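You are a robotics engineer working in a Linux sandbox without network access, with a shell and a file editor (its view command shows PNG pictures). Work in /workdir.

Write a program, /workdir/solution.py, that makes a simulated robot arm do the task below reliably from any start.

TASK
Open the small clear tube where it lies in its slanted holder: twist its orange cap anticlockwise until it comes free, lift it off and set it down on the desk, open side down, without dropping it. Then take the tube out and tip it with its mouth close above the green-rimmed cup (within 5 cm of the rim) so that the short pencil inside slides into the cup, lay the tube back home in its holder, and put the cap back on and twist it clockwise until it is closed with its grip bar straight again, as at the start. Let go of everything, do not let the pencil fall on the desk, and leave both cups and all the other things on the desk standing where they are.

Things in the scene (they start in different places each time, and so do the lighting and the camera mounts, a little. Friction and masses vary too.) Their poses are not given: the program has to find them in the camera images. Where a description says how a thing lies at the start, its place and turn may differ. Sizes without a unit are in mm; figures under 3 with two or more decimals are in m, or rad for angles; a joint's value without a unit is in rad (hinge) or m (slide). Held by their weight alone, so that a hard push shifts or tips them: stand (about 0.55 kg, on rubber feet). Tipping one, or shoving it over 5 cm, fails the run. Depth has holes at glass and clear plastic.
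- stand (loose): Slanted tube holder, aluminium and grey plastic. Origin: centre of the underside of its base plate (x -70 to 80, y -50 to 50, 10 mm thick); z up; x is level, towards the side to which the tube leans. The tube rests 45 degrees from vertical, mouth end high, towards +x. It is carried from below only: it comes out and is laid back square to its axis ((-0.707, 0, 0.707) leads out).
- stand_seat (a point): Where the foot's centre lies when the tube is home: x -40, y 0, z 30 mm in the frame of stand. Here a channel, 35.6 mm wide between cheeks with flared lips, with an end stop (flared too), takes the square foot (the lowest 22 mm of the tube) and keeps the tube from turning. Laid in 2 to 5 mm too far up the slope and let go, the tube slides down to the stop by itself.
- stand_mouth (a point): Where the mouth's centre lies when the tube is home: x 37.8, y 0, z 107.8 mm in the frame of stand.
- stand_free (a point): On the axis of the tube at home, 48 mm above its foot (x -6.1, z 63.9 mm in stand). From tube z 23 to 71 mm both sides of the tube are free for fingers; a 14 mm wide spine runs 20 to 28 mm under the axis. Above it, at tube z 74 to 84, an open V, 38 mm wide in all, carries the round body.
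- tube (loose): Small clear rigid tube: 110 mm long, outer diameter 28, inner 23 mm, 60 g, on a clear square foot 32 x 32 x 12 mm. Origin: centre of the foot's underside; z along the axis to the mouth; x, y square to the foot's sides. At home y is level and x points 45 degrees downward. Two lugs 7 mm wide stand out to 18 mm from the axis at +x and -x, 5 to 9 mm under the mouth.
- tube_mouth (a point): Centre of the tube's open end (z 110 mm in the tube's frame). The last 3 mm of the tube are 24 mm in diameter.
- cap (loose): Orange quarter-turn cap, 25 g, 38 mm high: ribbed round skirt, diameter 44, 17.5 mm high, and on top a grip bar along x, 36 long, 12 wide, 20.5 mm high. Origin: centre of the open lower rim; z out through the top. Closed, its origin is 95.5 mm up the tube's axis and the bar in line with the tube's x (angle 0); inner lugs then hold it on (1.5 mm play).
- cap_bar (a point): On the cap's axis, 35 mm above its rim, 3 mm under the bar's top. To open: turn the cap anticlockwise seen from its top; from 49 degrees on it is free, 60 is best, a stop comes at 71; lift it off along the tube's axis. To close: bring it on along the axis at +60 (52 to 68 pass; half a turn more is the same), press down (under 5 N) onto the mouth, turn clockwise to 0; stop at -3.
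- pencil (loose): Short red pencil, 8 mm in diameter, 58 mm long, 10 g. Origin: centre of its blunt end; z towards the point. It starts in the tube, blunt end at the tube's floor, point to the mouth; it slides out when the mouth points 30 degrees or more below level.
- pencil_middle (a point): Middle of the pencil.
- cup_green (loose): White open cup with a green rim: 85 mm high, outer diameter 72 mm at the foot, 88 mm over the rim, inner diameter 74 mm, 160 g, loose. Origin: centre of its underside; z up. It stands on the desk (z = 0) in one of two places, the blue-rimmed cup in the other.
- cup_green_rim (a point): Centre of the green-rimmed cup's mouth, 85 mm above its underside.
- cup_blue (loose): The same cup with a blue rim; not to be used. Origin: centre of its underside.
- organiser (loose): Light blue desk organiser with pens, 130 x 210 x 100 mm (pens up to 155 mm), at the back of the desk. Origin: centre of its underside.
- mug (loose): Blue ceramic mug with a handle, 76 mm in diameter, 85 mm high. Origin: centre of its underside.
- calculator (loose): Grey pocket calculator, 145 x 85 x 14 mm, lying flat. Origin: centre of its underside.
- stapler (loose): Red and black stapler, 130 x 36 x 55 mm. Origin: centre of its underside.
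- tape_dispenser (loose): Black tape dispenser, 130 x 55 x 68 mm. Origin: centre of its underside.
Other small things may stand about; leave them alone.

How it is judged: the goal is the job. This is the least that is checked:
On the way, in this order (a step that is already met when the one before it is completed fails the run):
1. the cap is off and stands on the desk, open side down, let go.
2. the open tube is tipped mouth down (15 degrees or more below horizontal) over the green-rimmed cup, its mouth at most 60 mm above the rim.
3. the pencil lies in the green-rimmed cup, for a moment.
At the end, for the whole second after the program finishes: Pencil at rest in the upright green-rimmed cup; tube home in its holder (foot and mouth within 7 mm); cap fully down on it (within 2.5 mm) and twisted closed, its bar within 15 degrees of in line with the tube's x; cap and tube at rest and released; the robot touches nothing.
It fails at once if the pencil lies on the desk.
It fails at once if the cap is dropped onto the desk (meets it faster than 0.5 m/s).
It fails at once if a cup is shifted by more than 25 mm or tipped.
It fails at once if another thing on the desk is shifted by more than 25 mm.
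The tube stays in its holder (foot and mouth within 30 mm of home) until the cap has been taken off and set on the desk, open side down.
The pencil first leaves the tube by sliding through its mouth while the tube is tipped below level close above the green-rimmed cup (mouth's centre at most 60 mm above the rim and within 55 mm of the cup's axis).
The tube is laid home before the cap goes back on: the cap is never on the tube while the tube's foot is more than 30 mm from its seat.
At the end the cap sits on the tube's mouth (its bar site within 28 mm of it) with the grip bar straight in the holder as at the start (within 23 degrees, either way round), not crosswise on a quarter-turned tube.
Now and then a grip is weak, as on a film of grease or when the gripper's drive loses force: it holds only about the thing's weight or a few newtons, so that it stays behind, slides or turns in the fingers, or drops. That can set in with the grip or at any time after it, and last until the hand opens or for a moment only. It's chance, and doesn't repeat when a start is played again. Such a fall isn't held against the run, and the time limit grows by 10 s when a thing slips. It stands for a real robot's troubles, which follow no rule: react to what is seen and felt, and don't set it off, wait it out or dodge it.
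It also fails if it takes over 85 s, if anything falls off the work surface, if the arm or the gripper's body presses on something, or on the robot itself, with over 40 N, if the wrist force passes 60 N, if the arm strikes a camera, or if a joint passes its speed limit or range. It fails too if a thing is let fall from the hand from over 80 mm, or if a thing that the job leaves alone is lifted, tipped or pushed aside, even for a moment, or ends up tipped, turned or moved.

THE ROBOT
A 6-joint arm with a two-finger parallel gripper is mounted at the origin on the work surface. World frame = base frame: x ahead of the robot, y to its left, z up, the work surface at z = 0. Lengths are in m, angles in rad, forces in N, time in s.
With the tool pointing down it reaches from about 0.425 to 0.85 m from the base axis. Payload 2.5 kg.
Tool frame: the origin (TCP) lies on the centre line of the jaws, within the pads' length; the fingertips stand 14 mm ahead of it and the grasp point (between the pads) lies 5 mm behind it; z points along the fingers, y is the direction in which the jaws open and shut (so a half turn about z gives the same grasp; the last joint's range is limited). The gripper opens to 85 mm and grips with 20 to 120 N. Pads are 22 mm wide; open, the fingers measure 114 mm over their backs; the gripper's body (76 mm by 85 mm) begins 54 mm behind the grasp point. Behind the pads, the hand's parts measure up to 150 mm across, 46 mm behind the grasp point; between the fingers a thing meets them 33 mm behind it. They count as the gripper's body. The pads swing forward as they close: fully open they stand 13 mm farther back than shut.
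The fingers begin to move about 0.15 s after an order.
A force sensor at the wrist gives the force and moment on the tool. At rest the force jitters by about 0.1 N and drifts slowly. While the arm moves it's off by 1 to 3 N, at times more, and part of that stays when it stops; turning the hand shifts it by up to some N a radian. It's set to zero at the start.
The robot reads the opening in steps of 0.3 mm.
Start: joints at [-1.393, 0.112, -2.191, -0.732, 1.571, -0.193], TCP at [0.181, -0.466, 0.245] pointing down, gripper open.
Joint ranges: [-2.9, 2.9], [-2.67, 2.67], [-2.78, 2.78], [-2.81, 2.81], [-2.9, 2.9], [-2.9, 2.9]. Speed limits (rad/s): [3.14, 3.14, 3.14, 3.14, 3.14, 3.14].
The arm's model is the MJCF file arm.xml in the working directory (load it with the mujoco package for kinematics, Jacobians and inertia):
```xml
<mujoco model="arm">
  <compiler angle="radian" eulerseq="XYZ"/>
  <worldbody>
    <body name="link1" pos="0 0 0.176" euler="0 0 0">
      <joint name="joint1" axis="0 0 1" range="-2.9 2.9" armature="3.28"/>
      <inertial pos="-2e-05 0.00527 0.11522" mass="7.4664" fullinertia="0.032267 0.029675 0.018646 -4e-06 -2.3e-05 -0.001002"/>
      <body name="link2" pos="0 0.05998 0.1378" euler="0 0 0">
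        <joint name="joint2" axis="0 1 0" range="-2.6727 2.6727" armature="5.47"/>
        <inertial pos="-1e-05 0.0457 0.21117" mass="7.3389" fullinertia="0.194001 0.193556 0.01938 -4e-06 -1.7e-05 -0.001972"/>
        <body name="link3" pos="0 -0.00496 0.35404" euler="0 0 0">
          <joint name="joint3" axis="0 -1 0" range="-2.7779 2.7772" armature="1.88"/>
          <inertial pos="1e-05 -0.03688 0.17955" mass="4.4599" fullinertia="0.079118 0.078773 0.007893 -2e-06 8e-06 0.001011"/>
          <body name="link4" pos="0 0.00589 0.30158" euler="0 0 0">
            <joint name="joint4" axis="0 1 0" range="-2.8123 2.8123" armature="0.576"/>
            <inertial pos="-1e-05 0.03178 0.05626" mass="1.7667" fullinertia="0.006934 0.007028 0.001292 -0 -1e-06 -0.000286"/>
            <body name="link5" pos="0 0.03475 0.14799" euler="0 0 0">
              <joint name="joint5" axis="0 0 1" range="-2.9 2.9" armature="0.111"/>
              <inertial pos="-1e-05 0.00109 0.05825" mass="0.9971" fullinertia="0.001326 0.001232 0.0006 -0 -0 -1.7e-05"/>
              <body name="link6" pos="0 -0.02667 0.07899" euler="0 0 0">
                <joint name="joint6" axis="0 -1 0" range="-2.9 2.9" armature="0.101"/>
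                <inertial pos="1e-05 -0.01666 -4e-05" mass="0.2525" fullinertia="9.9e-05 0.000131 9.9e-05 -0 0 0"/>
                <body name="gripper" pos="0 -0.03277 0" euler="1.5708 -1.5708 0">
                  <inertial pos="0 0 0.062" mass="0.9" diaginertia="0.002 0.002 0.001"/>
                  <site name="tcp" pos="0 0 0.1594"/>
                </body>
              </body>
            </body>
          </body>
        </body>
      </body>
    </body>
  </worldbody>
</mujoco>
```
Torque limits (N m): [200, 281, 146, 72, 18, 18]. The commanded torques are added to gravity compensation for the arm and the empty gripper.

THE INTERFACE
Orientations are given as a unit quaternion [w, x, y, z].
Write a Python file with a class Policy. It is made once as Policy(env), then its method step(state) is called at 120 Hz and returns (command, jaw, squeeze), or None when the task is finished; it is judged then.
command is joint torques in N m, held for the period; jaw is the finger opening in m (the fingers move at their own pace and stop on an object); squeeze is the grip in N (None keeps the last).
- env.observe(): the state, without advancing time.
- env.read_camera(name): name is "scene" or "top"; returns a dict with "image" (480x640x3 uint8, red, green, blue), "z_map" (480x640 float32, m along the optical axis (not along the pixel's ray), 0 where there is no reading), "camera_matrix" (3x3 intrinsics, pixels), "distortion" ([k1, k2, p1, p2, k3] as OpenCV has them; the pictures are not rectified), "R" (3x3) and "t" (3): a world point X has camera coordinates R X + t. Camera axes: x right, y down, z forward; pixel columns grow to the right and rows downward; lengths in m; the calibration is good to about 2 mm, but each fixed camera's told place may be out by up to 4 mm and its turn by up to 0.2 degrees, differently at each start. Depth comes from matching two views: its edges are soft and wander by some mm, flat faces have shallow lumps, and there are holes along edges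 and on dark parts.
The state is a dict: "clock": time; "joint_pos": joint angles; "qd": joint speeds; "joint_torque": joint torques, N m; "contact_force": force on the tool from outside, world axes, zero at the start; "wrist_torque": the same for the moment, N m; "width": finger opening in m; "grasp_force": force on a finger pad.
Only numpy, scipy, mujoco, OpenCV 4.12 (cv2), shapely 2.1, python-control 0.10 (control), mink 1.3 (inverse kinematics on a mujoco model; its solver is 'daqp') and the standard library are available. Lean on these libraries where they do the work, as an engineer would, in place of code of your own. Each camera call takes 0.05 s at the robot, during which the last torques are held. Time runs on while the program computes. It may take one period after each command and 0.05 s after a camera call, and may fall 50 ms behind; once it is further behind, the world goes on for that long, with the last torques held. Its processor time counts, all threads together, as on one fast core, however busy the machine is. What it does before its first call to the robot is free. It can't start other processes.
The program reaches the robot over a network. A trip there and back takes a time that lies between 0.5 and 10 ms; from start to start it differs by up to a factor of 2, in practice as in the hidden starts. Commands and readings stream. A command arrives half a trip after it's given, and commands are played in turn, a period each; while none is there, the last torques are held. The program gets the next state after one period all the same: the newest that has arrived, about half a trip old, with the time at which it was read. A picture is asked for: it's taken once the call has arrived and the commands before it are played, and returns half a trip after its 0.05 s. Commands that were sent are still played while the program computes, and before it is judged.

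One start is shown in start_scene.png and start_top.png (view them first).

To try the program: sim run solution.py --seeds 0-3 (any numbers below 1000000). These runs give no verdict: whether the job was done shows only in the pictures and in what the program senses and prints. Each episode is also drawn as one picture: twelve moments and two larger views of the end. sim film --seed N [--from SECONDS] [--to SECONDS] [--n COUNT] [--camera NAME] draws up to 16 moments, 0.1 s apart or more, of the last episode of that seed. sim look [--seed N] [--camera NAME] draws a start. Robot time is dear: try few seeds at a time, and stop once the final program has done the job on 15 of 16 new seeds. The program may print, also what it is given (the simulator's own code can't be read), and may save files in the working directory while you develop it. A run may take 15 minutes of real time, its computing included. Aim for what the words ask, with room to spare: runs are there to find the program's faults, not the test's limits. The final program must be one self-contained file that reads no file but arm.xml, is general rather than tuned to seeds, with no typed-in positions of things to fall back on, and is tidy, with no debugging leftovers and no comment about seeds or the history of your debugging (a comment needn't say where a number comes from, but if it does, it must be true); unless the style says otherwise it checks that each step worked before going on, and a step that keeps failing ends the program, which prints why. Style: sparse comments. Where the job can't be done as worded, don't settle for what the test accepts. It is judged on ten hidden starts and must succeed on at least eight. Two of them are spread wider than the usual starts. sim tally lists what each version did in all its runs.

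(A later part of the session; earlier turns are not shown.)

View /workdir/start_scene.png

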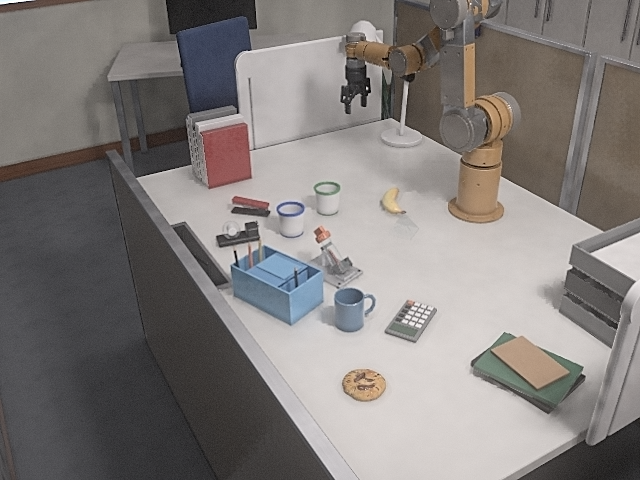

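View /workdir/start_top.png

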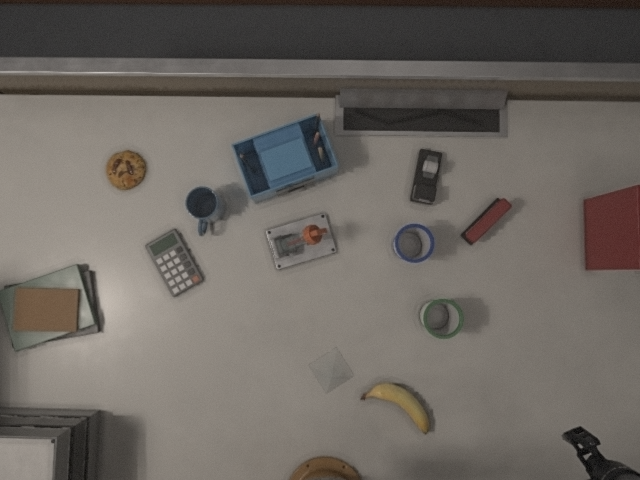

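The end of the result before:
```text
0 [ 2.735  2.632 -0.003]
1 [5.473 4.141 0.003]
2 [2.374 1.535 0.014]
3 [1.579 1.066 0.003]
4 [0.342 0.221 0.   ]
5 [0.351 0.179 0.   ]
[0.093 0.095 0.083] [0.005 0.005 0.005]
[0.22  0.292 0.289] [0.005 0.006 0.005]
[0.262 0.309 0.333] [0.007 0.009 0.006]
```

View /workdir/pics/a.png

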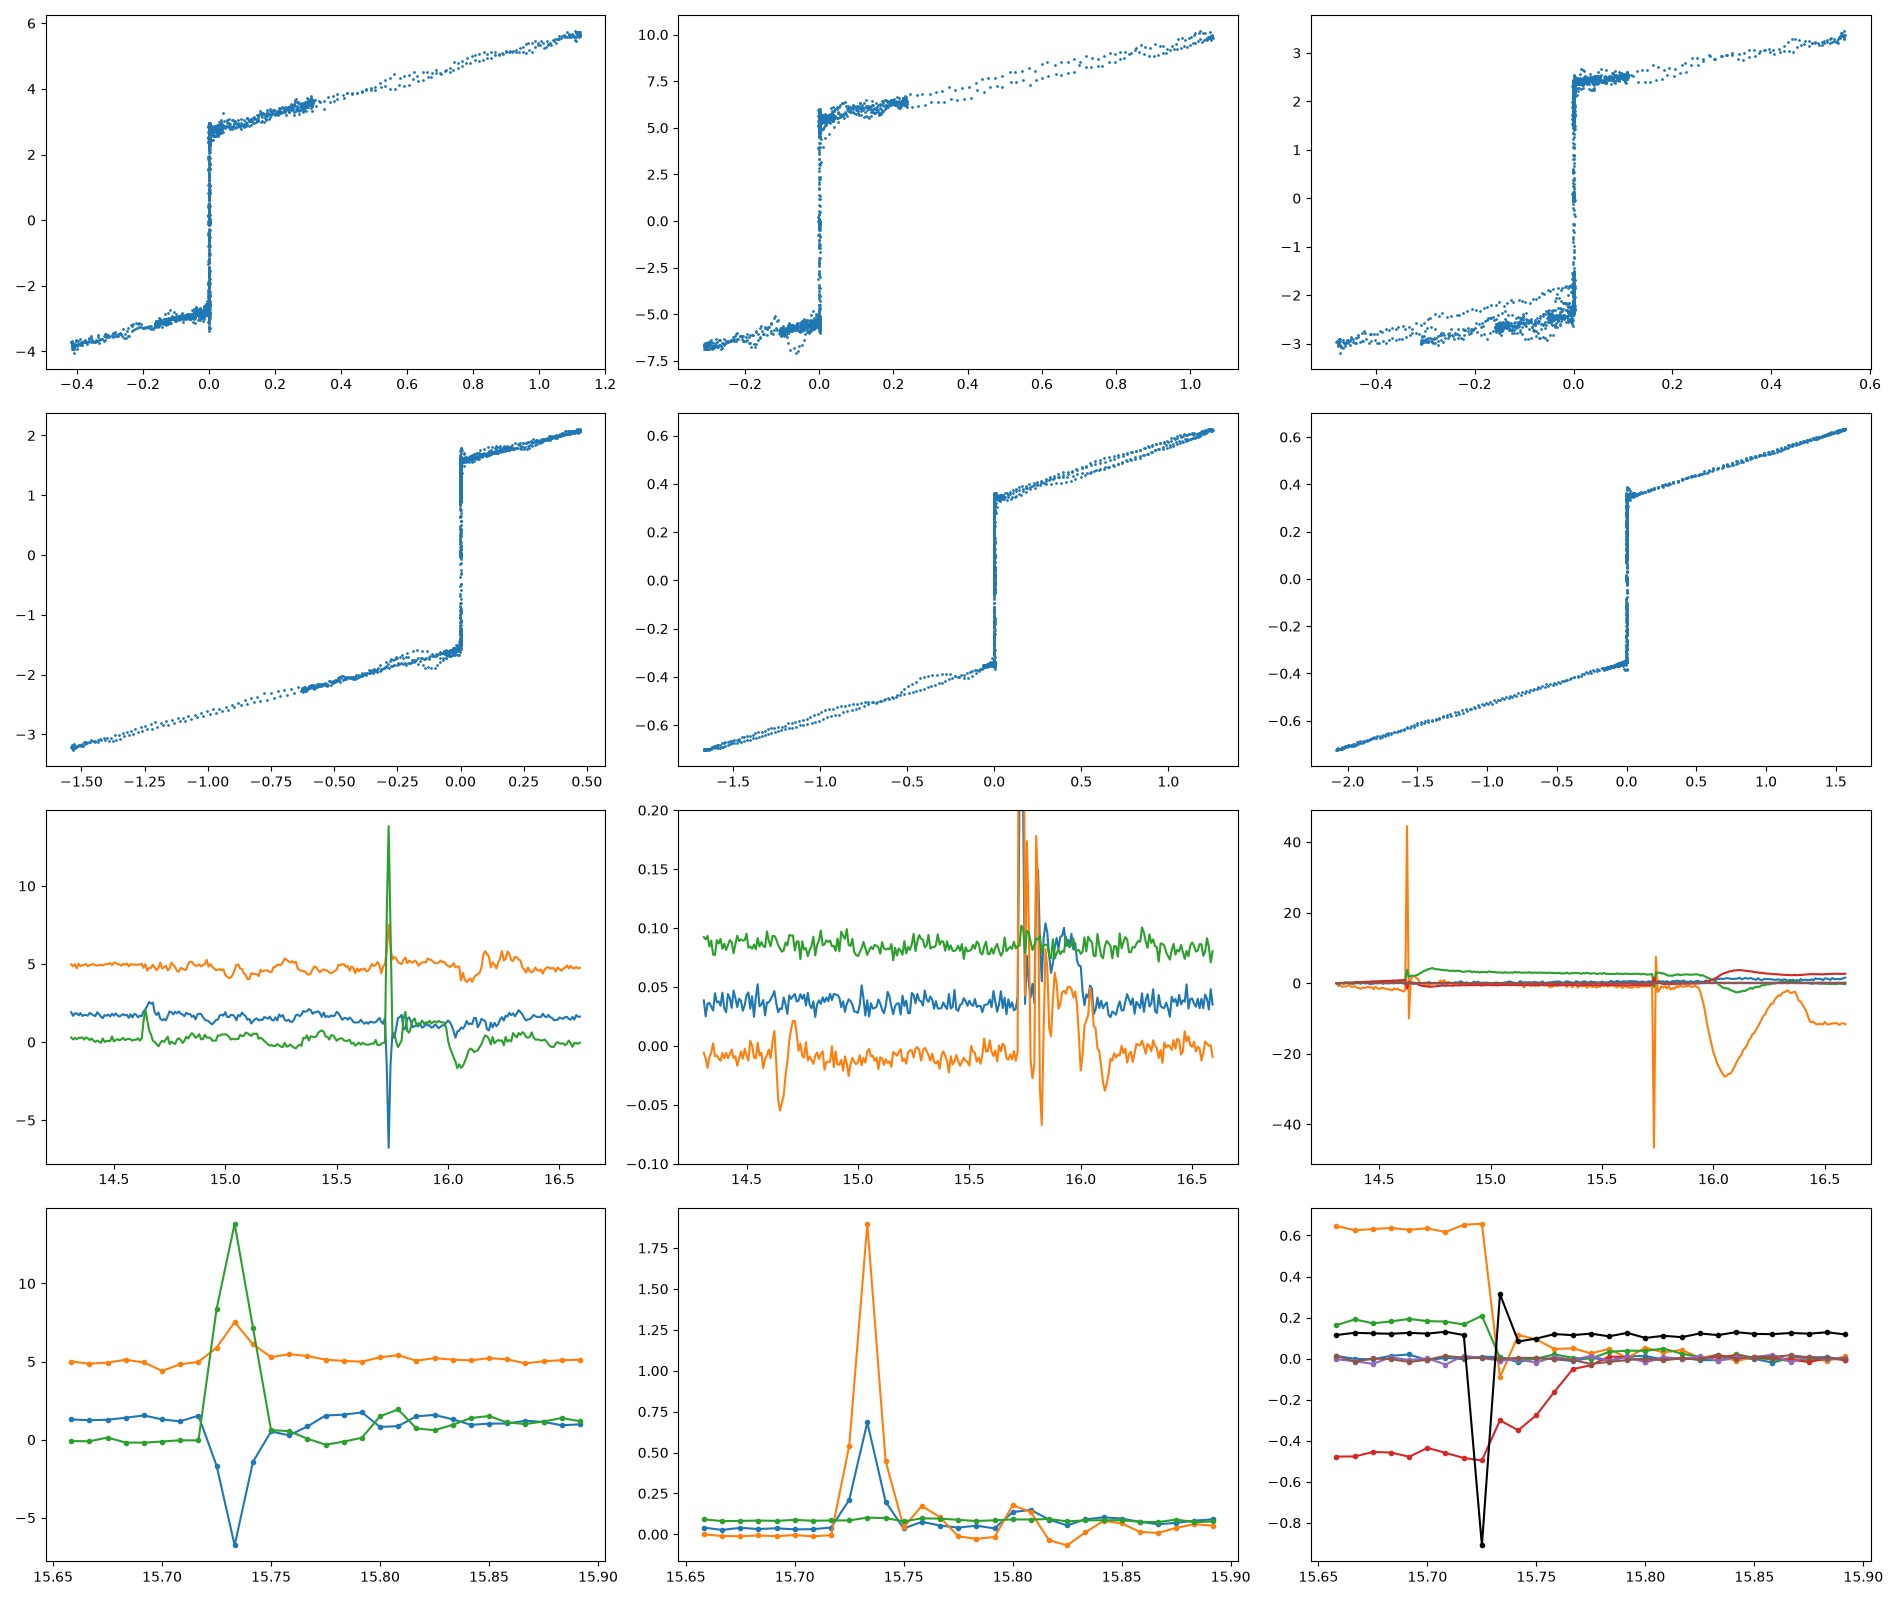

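```bash
cd /workdir; mkdir -p src; cat > src/a_base.py <<'E'
"""Uncap the tube, pour its pencil into the green cup, lay it home and cap it again.

The cameras find the things, touch refines the holder's place, and every step is checked.
The task is a generator that yields once per control period.
"""
from collections import deque

import cv2
import mujoco
import numpy as np
from scipy import ndimage
from scipy.optimize import minimize
from scipy.spatial import cKDTree
from scipy.spatial.transform import Rotation, Slerp

cv2.setNumThreads(1)

DT = 1 / 120
DEG = np.pi / 180
UP = np.array([0.0, 0.0, 1.0])


class Failure(Exception):
    """The job cannot go on."""


def shift(x=0.0, y=0.0, z=0.0):
    pose = np.eye(4)
    pose[:3, 3] = x, y, z
    return pose


def turn(axis, angle):
    i, j = {"x": (1, 2), "y": (2, 0), "z": (0, 1)}[axis]
    pose = np.eye(4)
    pose[i, i] = pose[j, j] = np.cos(angle)
    pose[j, i], pose[i, j] = np.sin(angle), -np.sin(angle)
    return pose


def apply(pose, points):
    return np.asarray(points) @ pose[:3, :3].T + pose[:3, 3]


def heading(vector):
    return np.arctan2(vector[1], vector[0])


def ease(s):
    return s ** 3 * (10 - 15 * s + 6 * s * s)


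def ring(radius, z, n=16):
    a = np.arange(n) * 2 * np.pi / n
    return np.c_[radius * np.cos(a), radius * np.sin(a), np.full(n, z)]


def box(half_x, half_y, low, high):
    return np.array([[x, y, z] for x in (-half_x, half_x) for y in (-half_y, half_y) for z in (low, high)])


TUBE_IN_STAND = shift(-0.040, 0, 0.030) @ turn("y", 45 * DEG)
TUBE_LENGTH = 0.110
TUBE_WIDTH = 0.028
CAP_ON_TUBE = shift(z=0.0955)
SKIRT_HEIGHT = 0.0175
BAR_WIDTH = 0.012
CUP_HEIGHT = 0.085
SCREWS = np.array([[x, y, 0.011] for x in (-0.062, 0.072) for y in (-0.042, 0.042)])
CAP_PARTS = (np.r_[ring(0.022, 0), ring(0.022, SKIRT_HEIGHT)], box(0.018, 0.006, SKIRT_HEIGHT, 0.038))
E
cat > dev/v3.py <<'E'
import pickle,numpy as np,cv2
exec(open('src/a_base.py').read())
from scipy.optimize import least_squares
D=[pickle.load(open(f'data/s{k}.pkl','rb')) for k in range(10)]
def proj(c,X): return cv2.projectPoints(np.array(X,float).reshape(-1,3),cv2.Rodrigues(c['R'])[0],c['t'],c['camera_matrix'],c['distortion'])[0].reshape(-1,2)
C=[(.413,.157),(.43,.216),(.57,.159),(.435,.066),(.479,.154),(.395,.222),(.543,.069),(.499,.21),(.438,.12),(.543,.024)]
out=[];o2=[]
for d,cc in zip(D,C):
    c=d['top'][0];im=np.mean([x['image'] for x in d['top'][:3]],0).astype(np.float32);g=np.log(im.mean(2)+5)
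    dog=cv2.GaussianBlur(g,(0,0),2)-cv2.GaussianBlur(g,(0,0),.9)
    def sc(p,S=SCREWS):
        uv=proj(c,apply(shift(p[0],p[1])@turn('z',p[2]),S));return -ndimage.map_coordinates(dog,uv.T[::-1],order=1).sum()
    best=min(([cc[0]-.042*np.cos(a)+dx,cc[1]-.042*np.sin(a)+dy,a] for a in np.arange(-140,-40,2)*DEG for dx in(-.004,0,.004) for dy in (-.004,0,.004)),key=sc)
    r=minimize(lambda p:sc(p[:3],np.array([[.005+x*p[3],y*p[4],.011] for x in(-1,1) for y in (-1,1)])),best+[.067,.042],method='Nelder-Mead',options=dict(xatol=1e-5,fatol=1e-5))
    S=shift(*r.x[:2])@turn('z',r.x[2]);print(r.x.round(4),round(r.x[2]/DEG,1),r.fun,apply(np.linalg.inv(S),[*cc,.115]))
    def orange(im): return (im[...,0]-im[...,2]-.0*im[...,1])/(im.sum(2)+20)
    for n,o in (('top',out),('scene',o2)):
        c=d[n][0];im=np.mean([x['image'] for x in d[n][:3]],0).astype(np.float32)
        pts=[proj(c,apply(S@TUBE_IN_STAND@CAP_ON_TUBE,P)) for P in CAP_PARTS];u,v=pts[0].mean(0).astype(int)-24
        I=cv2.resize(np.hstack([im[v:v+48,u:u+48],np.dstack([orange(im[v:v+48,u:u+48])*600]*3)]),None,fx=4,fy=4,interpolation=cv2.INTER_NEAREST).clip(0,255).astype(np.uint8)
        for p in pts: cv2.polylines(I,[cv2.convexHull(((p-[u,v]+.5)*4).astype(np.int32))],True,(0,255,0))
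        o.append(I)
cv2.imwrite('pics/b.png',np.vstack([np.hstack(x) for x in (out[:5],o2[:5],out[5:],o2[5:])])[...,::-1])
E
python dev/v3.py
```

View /workdir/pics/b.png

```text
[ 0.4065  0.1939 -1.4023  0.0667  0.0415] -80.3 -1.3123241662979126 [0.03749774 0.00023507 0.115     ]
[ 0.407   0.2493 -0.9529  0.0664  0.0418] -54.6 -0.9619433283805847 [ 0.04045398 -0.00055341  0.115     ]
[ 0.5794  0.1948 -1.8107  0.0669  0.0426] -103.7 -1.31480073928833 [ 0.03700385 -0.00057934  0.115     ]
[ 0.4423  0.1013 -1.8015  0.0672  0.0412] -103.2 -1.1423430442810059 [0.03606763 0.00095064 0.115     ]
[ 0.4973  0.1879 -2.0675  0.0671  0.0417] -118.5 -1.3609552383422852 [0.0385345  0.00012141 0.115     ]
[ 0.4002  0.2596 -1.7454  0.0672  0.0418] -100.0 -1.3117451667785645 [0.0379555  0.00142078 0.115     ]
[ 0.5644  0.0998 -2.0965  0.0674  0.0419] -120.1 -1.1020938158035278 [ 0.03735369 -0.00304228  0.115     ]
[ 0.504   0.2498 -1.6917  0.067   0.0423] -96.9 -1.2637946605682373 [ 0.04014403 -0.00019527  0.115     ]
[ 0.43    0.1565 -1.3714  0.0667  0.0421] -78.6 -1.467625379562378 [0.03738118 0.00056006 0.115     ]
[ 0.5509  0.0589 -1.7775  0.0671  0.0431] -101.8 -1.2942228317260742 [ 0.03578496 -0.00061595  0.115     ]
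```

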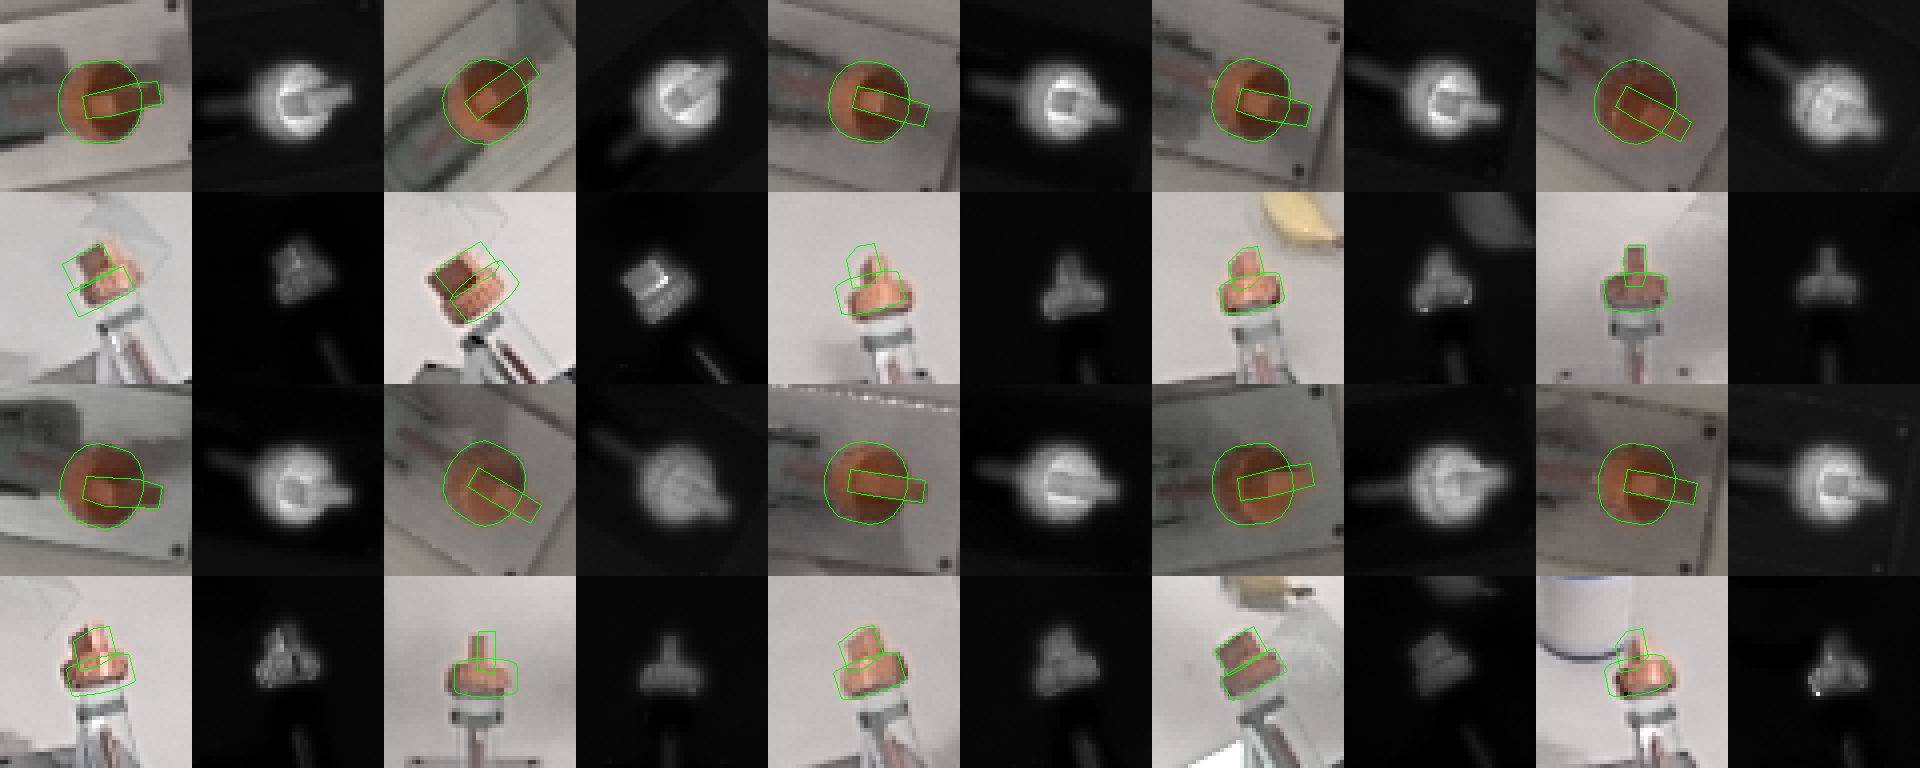

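```bash
cd /workdir; cat > src/b_vision.py <<'E'


# ---------------------------------------------------------------- seeing

class View:
    """Averaged frames of one camera; `offset` is how far its told place is out."""

    def __init__(self, frames, offset):
        first = frames[0]
        self.K, self.distortion, self.R = first["camera_matrix"], first["distortion"], first["R"]
        self.eye = -self.R.T @ first["t"] + offset
        self.image = sum(f["image"].astype(np.float32) for f in frames) / len(frames)
        readings = sum((f["z_map"] > 0).astype(np.float32) for f in frames)
        self.depth = sum(f["z_map"] for f in frames) / np.maximum(readings, 1)
        self.holes = 1 - readings / len(frames)

    def project(self, points):
        c = (np.asarray(points) - self.eye) @ self.R.T
        xy = c[..., :2] / c[..., 2:]
        r2 = (xy * xy).sum(-1, keepdims=True)
        k1, k2, _, _, k3 = self.distortion
        return xy * (1 + r2 * (k1 + r2 * (k2 + r2 * k3))) * self.K[[0, 1], [0, 1]] + self.K[:2, 2]

    def rays(self, pixels):
        xy = cv2.undistortPoints(np.asarray(pixels, float).reshape(-1, 1, 2), self.K, self.distortion)[:, 0]
        return np.c_[xy, np.ones(len(xy))] @ self.R

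    def at_height(self, pixels, z):
        rays = self.rays(pixels)
        return self.eye + rays * (z - self.eye[2]) / rays[:, 2:]

    def sample(self, layer, points):
        uv = self.project(points)
        return ndimage.map_coordinates(layer, [uv[..., 1], uv[..., 0]], order=1, mode="nearest")

    def colours(self):
        """Red minus green and green minus blue, relative to brightness and to the picture's cast."""
        balance = np.median(self.image[::8, ::8] / (self.image[::8, ::8].mean(2, keepdims=True) + 1), (0, 1))
        r, g, b = cv2.split(self.image / balance.astype(np.float32))
        total = r + g + b + 30
        return (r - g) / total, (g - b) / total

    def orange(self):
        rg, gb = self.colours()
        return np.where((gb > 0.15 * rg) & (gb < rg), rg, 0)

    def red(self):
        rg, gb = self.colours()
        return np.where(gb < 0.3 * rg, rg, 0)

    def green(self):
        rg, gb = self.colours()
        return np.minimum(-rg, gb)


def blobs(mask, least, most):
    count, labels, stats, centres = cv2.connectedComponentsWithStats(mask.astype(np.uint8))
    return [(labels == i, centres[i]) for i in range(1, count) if least <= stats[i, cv2.CC_STAT_AREA] <= most]


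def grid(*axes):
    return np.stack(np.meshgrid(*axes, indexing="ij"), -1).reshape(-1, len(axes))


def refine(cost, start, steps, evaluations=150):
    start = np.asarray(start, float)
    simplex = np.vstack([start, start + np.diag(steps)])
    result = minimize(cost, start, method="Nelder-Mead",
                      options=dict(initial_simplex=simplex, maxfev=evaluations, xatol=1e-4, fatol=1e-3))
    return result.x, result.fun


def find_stand(top):
    """Pose of the holder, from the four dark screws around a raised orange patch."""
    grey = np.log(top.image.mean(2) + 5)
    dots = np.clip(cv2.GaussianBlur(grey, (0, 0), 2) - cv2.GaussianBlur(grey, (0, 0), 0.9), -0.3, 0.5)
    cap_centre = apply(TUBE_IN_STAND @ CAP_ON_TUBE, [0, 0, 0.016])

    def cost(x, y, yaw):
        c, s = np.cos(yaw)[..., None], np.sin(yaw)[..., None]
        sx, sy, sz = SCREWS.T
        px, py = x[..., None] + c * sx - s * sy, y[..., None] + s * sx + c * sy
        return -top.sample(dots, np.stack([px, py, sz + 0 * px], -1)).mean(-1)

    found = []
    for mask, centre in blobs(top.orange() > 0.08, 120, 900):
        depths = top.depth[mask & (top.depth > 0)]
        if not depths.size or abs((top.eye + top.rays(centre)[0] * np.median(depths))[2] - cap_centre[2]) > 0.04:
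            continue
        seen = top.at_height(centre, cap_centre[2])[0]
        steps = np.arange(-4, 5) * 0.002
        dx, dy, yaw = grid(steps, steps, np.arange(-180, 180, 1.5) * DEG).T
        x, y = seen[0] + dx - cap_centre[0] * np.cos(yaw), seen[1] + dy - cap_centre[0] * np.sin(yaw)
        i = cost(x, y, yaw).argmin()
        found.append(refine(lambda p: cost(*p[:, None])[0], [x[i], y[i], yaw[i]], [0.001, 0.001, 0.01]))
    if not found or min(f[1] for f in found) > -0.12:
        raise Failure("the holder with the capped tube is not to be seen")
    (x, y, yaw), _ = min(found, key=lambda f: f[1])
    return shift(x, y) @ turn("z", yaw)


def find_cup(top):
    """Centre of the green rim."""
    green = np.clip(top.green(), 0, 0.08)
    rim, inside, outside = (ring(r, 0, 24) for r in (0.0405, 0.026, 0.054))

    def cost(centres):
        on, within, beyond = (top.sample(green, centres[:, None] + r) for r in (rim, inside, outside))
        return 0.5 * (within + beyond).mean(1) - on.mean(1) - np.sort(on, 1)[:, 4]

    patches = blobs(cv2.dilate((green > 0.02).astype(np.uint8), np.ones((3, 3))), 100, 3000)
    if patches:
        steps = np.arange(-6, 7) * 0.004
        seeds = top.at_height([centre for _, centre in patches], CUP_HEIGHT)
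        centres = (seeds[:, None] + grid(steps, steps, [0])).reshape(-1, 3)
        start = centres[cost(centres).argmin(), :2]
        xy, value = refine(lambda p: 10 * cost(np.array([[*p, CUP_HEIGHT]]))[0], start, [0.002, 0.002])
        if value < -0.3:
            return np.array([*xy, CUP_HEIGHT])
    raise Failure("the green-rimmed cup is not to be seen")


class Desk:
    """What stands on the desk, as seen from above at the start."""

    def __init__(self, top, stand):
        v, u = np.mgrid[0:480:3, 0:640:3].reshape(2, -1)
        depth = top.depth[v, u]
        points = top.eye + top.rays(np.c_[u, v]) * depth[:, None]
        reach = np.hypot(points[:, 0], points[:, 1])
        valid = (depth > 0) & (reach > 0.12) & (reach < 1.0) & (points[:, 0] > 0.1)
        points[:, 2] -= np.median(points[valid, 2])
        local = apply(np.linalg.inv(stand), points)
        on_stand = (abs(local[:, 0] - 0.005) < 0.085) & (abs(local[:, 1]) < 0.055)
        the_arm = (points[:, 2] > 0.2) & (points[:, 1] < 0) & (points[:, 0] < 0.35)
        raised = valid & (points[:, 2] > 0.02) & ~on_stand & ~the_arm

        # Pens are too thin for the depth camera: their full height is assumed over the organiser.
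        rg, gb = (c[v, u] for c in top.colours())
        blue = (raised & (points[:, 2] > 0.06) & (rg < -0.04) & (gb < -0.02)).reshape(160, -1)
        pens = np.zeros(blue.shape, bool)
        for mask, _ in blobs(blue, 200, np.inf):
            pens |= ndimage.binary_erosion(ndimage.binary_fill_holes(mask))
        pens = points[pens.ravel() & valid] * [1, 1, 0] + 0.155 * UP
        self.things = cKDTree(np.r_[points[raised], pens])

        grey = cv2.GaussianBlur(np.log(top.image.mean(2) + 5), (0, 0), 1)
        edges = np.hypot(cv2.Sobel(grey, cv2.CV_32F, 1, 0), cv2.Sobel(grey, cv2.CV_32F, 0, 1)) / 8
        marked = cv2.dilate(edges, np.ones((3, 3)))[v, u] > 0.035
        marked |= (abs(rg) + abs(gb) > 0.06) | (cv2.blur(top.holes, (5, 5))[v, u] > 0.4)
        clutter = np.r_[points[raised | (valid & on_stand)], top.at_height(np.c_[u, v][marked], 0)]
        self.clutter = cKDTree(clutter[:, :2])

    def gap(self, centres, radii):
        """Smallest distance between these spheres and the things on the desk."""
        distances = self.things.query(centres, distance_upper_bound=0.09)[0]
        return min((distances - radii).min(), 0.035)

    def room(self, xy):
        return self.clutter.query(xy)[0]
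E
cat > dev/t_vis.py <<'E'
import pickle,time,matplotlib.pyplot as plt
exec(open('src/a_base.py').read()+open('src/b_vision.py').read())
f,a=plt.subplots(3,3,figsize=(19,14));a=a.ravel()
for k in range(10):
    d=pickle.load(open(f'data/s{k}.pkl','rb'));t0=time.time()
    top=View(d['top'][:3],0);S=find_stand(top);t1=time.time();c=find_cup(top);t2=time.time();D=Desk(top,S)
    print(S[:2,3].round(4),round(heading(S[:,0])/DEG,1),c.round(3),np.round([t1-t0,t2-t1,time.time()-t2],2))
    if k<9:
        a[k].plot(-D.clutter.data[:,1],D.clutter.data[:,0],'k.',ms=1);P=D.things.data;a[k].scatter(-P[:,1],P[:,0],c=P[:,2],s=4,vmin=0,vmax=.2,cmap='jet');a[k].plot(-c[1],c[0],'g+',-S[1,3],S[0,3],'r+');a[k].axis('equal');a[k].axis([-.6,.6,.1,.9])
plt.tight_layout();plt.savefig('pics/a.png')
E
python dev/t_vis.py
```

View /workdir/pics/a.png

```text
[0.4065 0.1932] -80.9 [ 0.543 -0.093  0.085] [0.07 0.03 0.04]
[0.4069 0.2489] -54.6 [ 0.545 -0.331  0.085] [0.07 0.03 0.06]
[0.5788 0.1949] -103.8 [ 0.59  -0.254  0.085] [0.08 0.03 0.05]
[0.4426 0.1015] -103.7 [ 0.517 -0.296  0.085] [0.09 0.03 0.05]
[0.4973 0.1879] -118.7 [ 0.561 -0.221  0.085] [0.08 0.03 0.05]
[0.4002 0.2594] -100.2 [ 0.681 -0.198  0.085] [0.09 0.03 0.05]
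[0.5641 0.0998] -119.8 [ 0.633 -0.087  0.085] [0.06 0.02 0.04]
[0.5044 0.2494] -96.5 [ 0.485 -0.362  0.085] [0.07 0.03 0.05]
[0.4301 0.1563] -78.7 [ 0.62  -0.121  0.085] [0.07 0.03 0.04]
[0.55   0.0586] -101.8 [ 0.677 -0.142  0.085] [0.08 0.03 0.04]
Ignoring fixed y limits to fulfill fixed data aspect with adjustable data limits.
Ignoring fixed y limits to fulfill fixed data aspect with adjustable data limits.
Ignoring fixed y limits to fulfill fixed data aspect with adjustable data limits.
Ignoring fixed y limits to fulfill fixed data aspect with adjustable data limits.
Ignoring fixed y limits to fulfill fixed data aspect with adjustable data limits.
Ignoring fixed y limits to fulfill fixed data aspect with adjustable data limits.
Ignoring fixed y limits to fulfill fixed data aspect with adjustable data limits.
Ignoring fixed y limits to fulfill fixed data aspect with adjustable data limits.
Ignoring fixed y limits to fulfill fixed data aspect with adjustable data limits.
Ignoring fixed y limits to fulfill fixed data aspect with adjustable data limits.
Ignoring fixed y limits to fulfill fixed data aspect with adjustable data limits.
Ignoring fixed y limits to fulfill fixed data aspect with adjustable data limits.
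Ignoring fixed y limits to fulfill fixed data aspect with adjustable data limits.
Ignoring fixed y limits to fulfill fixed data aspect with adjustable data limits.
Ignoring fixed y limits to fulfill fixed data aspect with adjustable data limits.
Ignoring fixed y limits to fulfill fixed data aspect with adjustable data limits.
Ignoring fixed y limits to fulfill fixed data aspect with adjustable data limits.
Ignoring fixed y limits to fulfill fixed data aspect with adjustable data limits.
```

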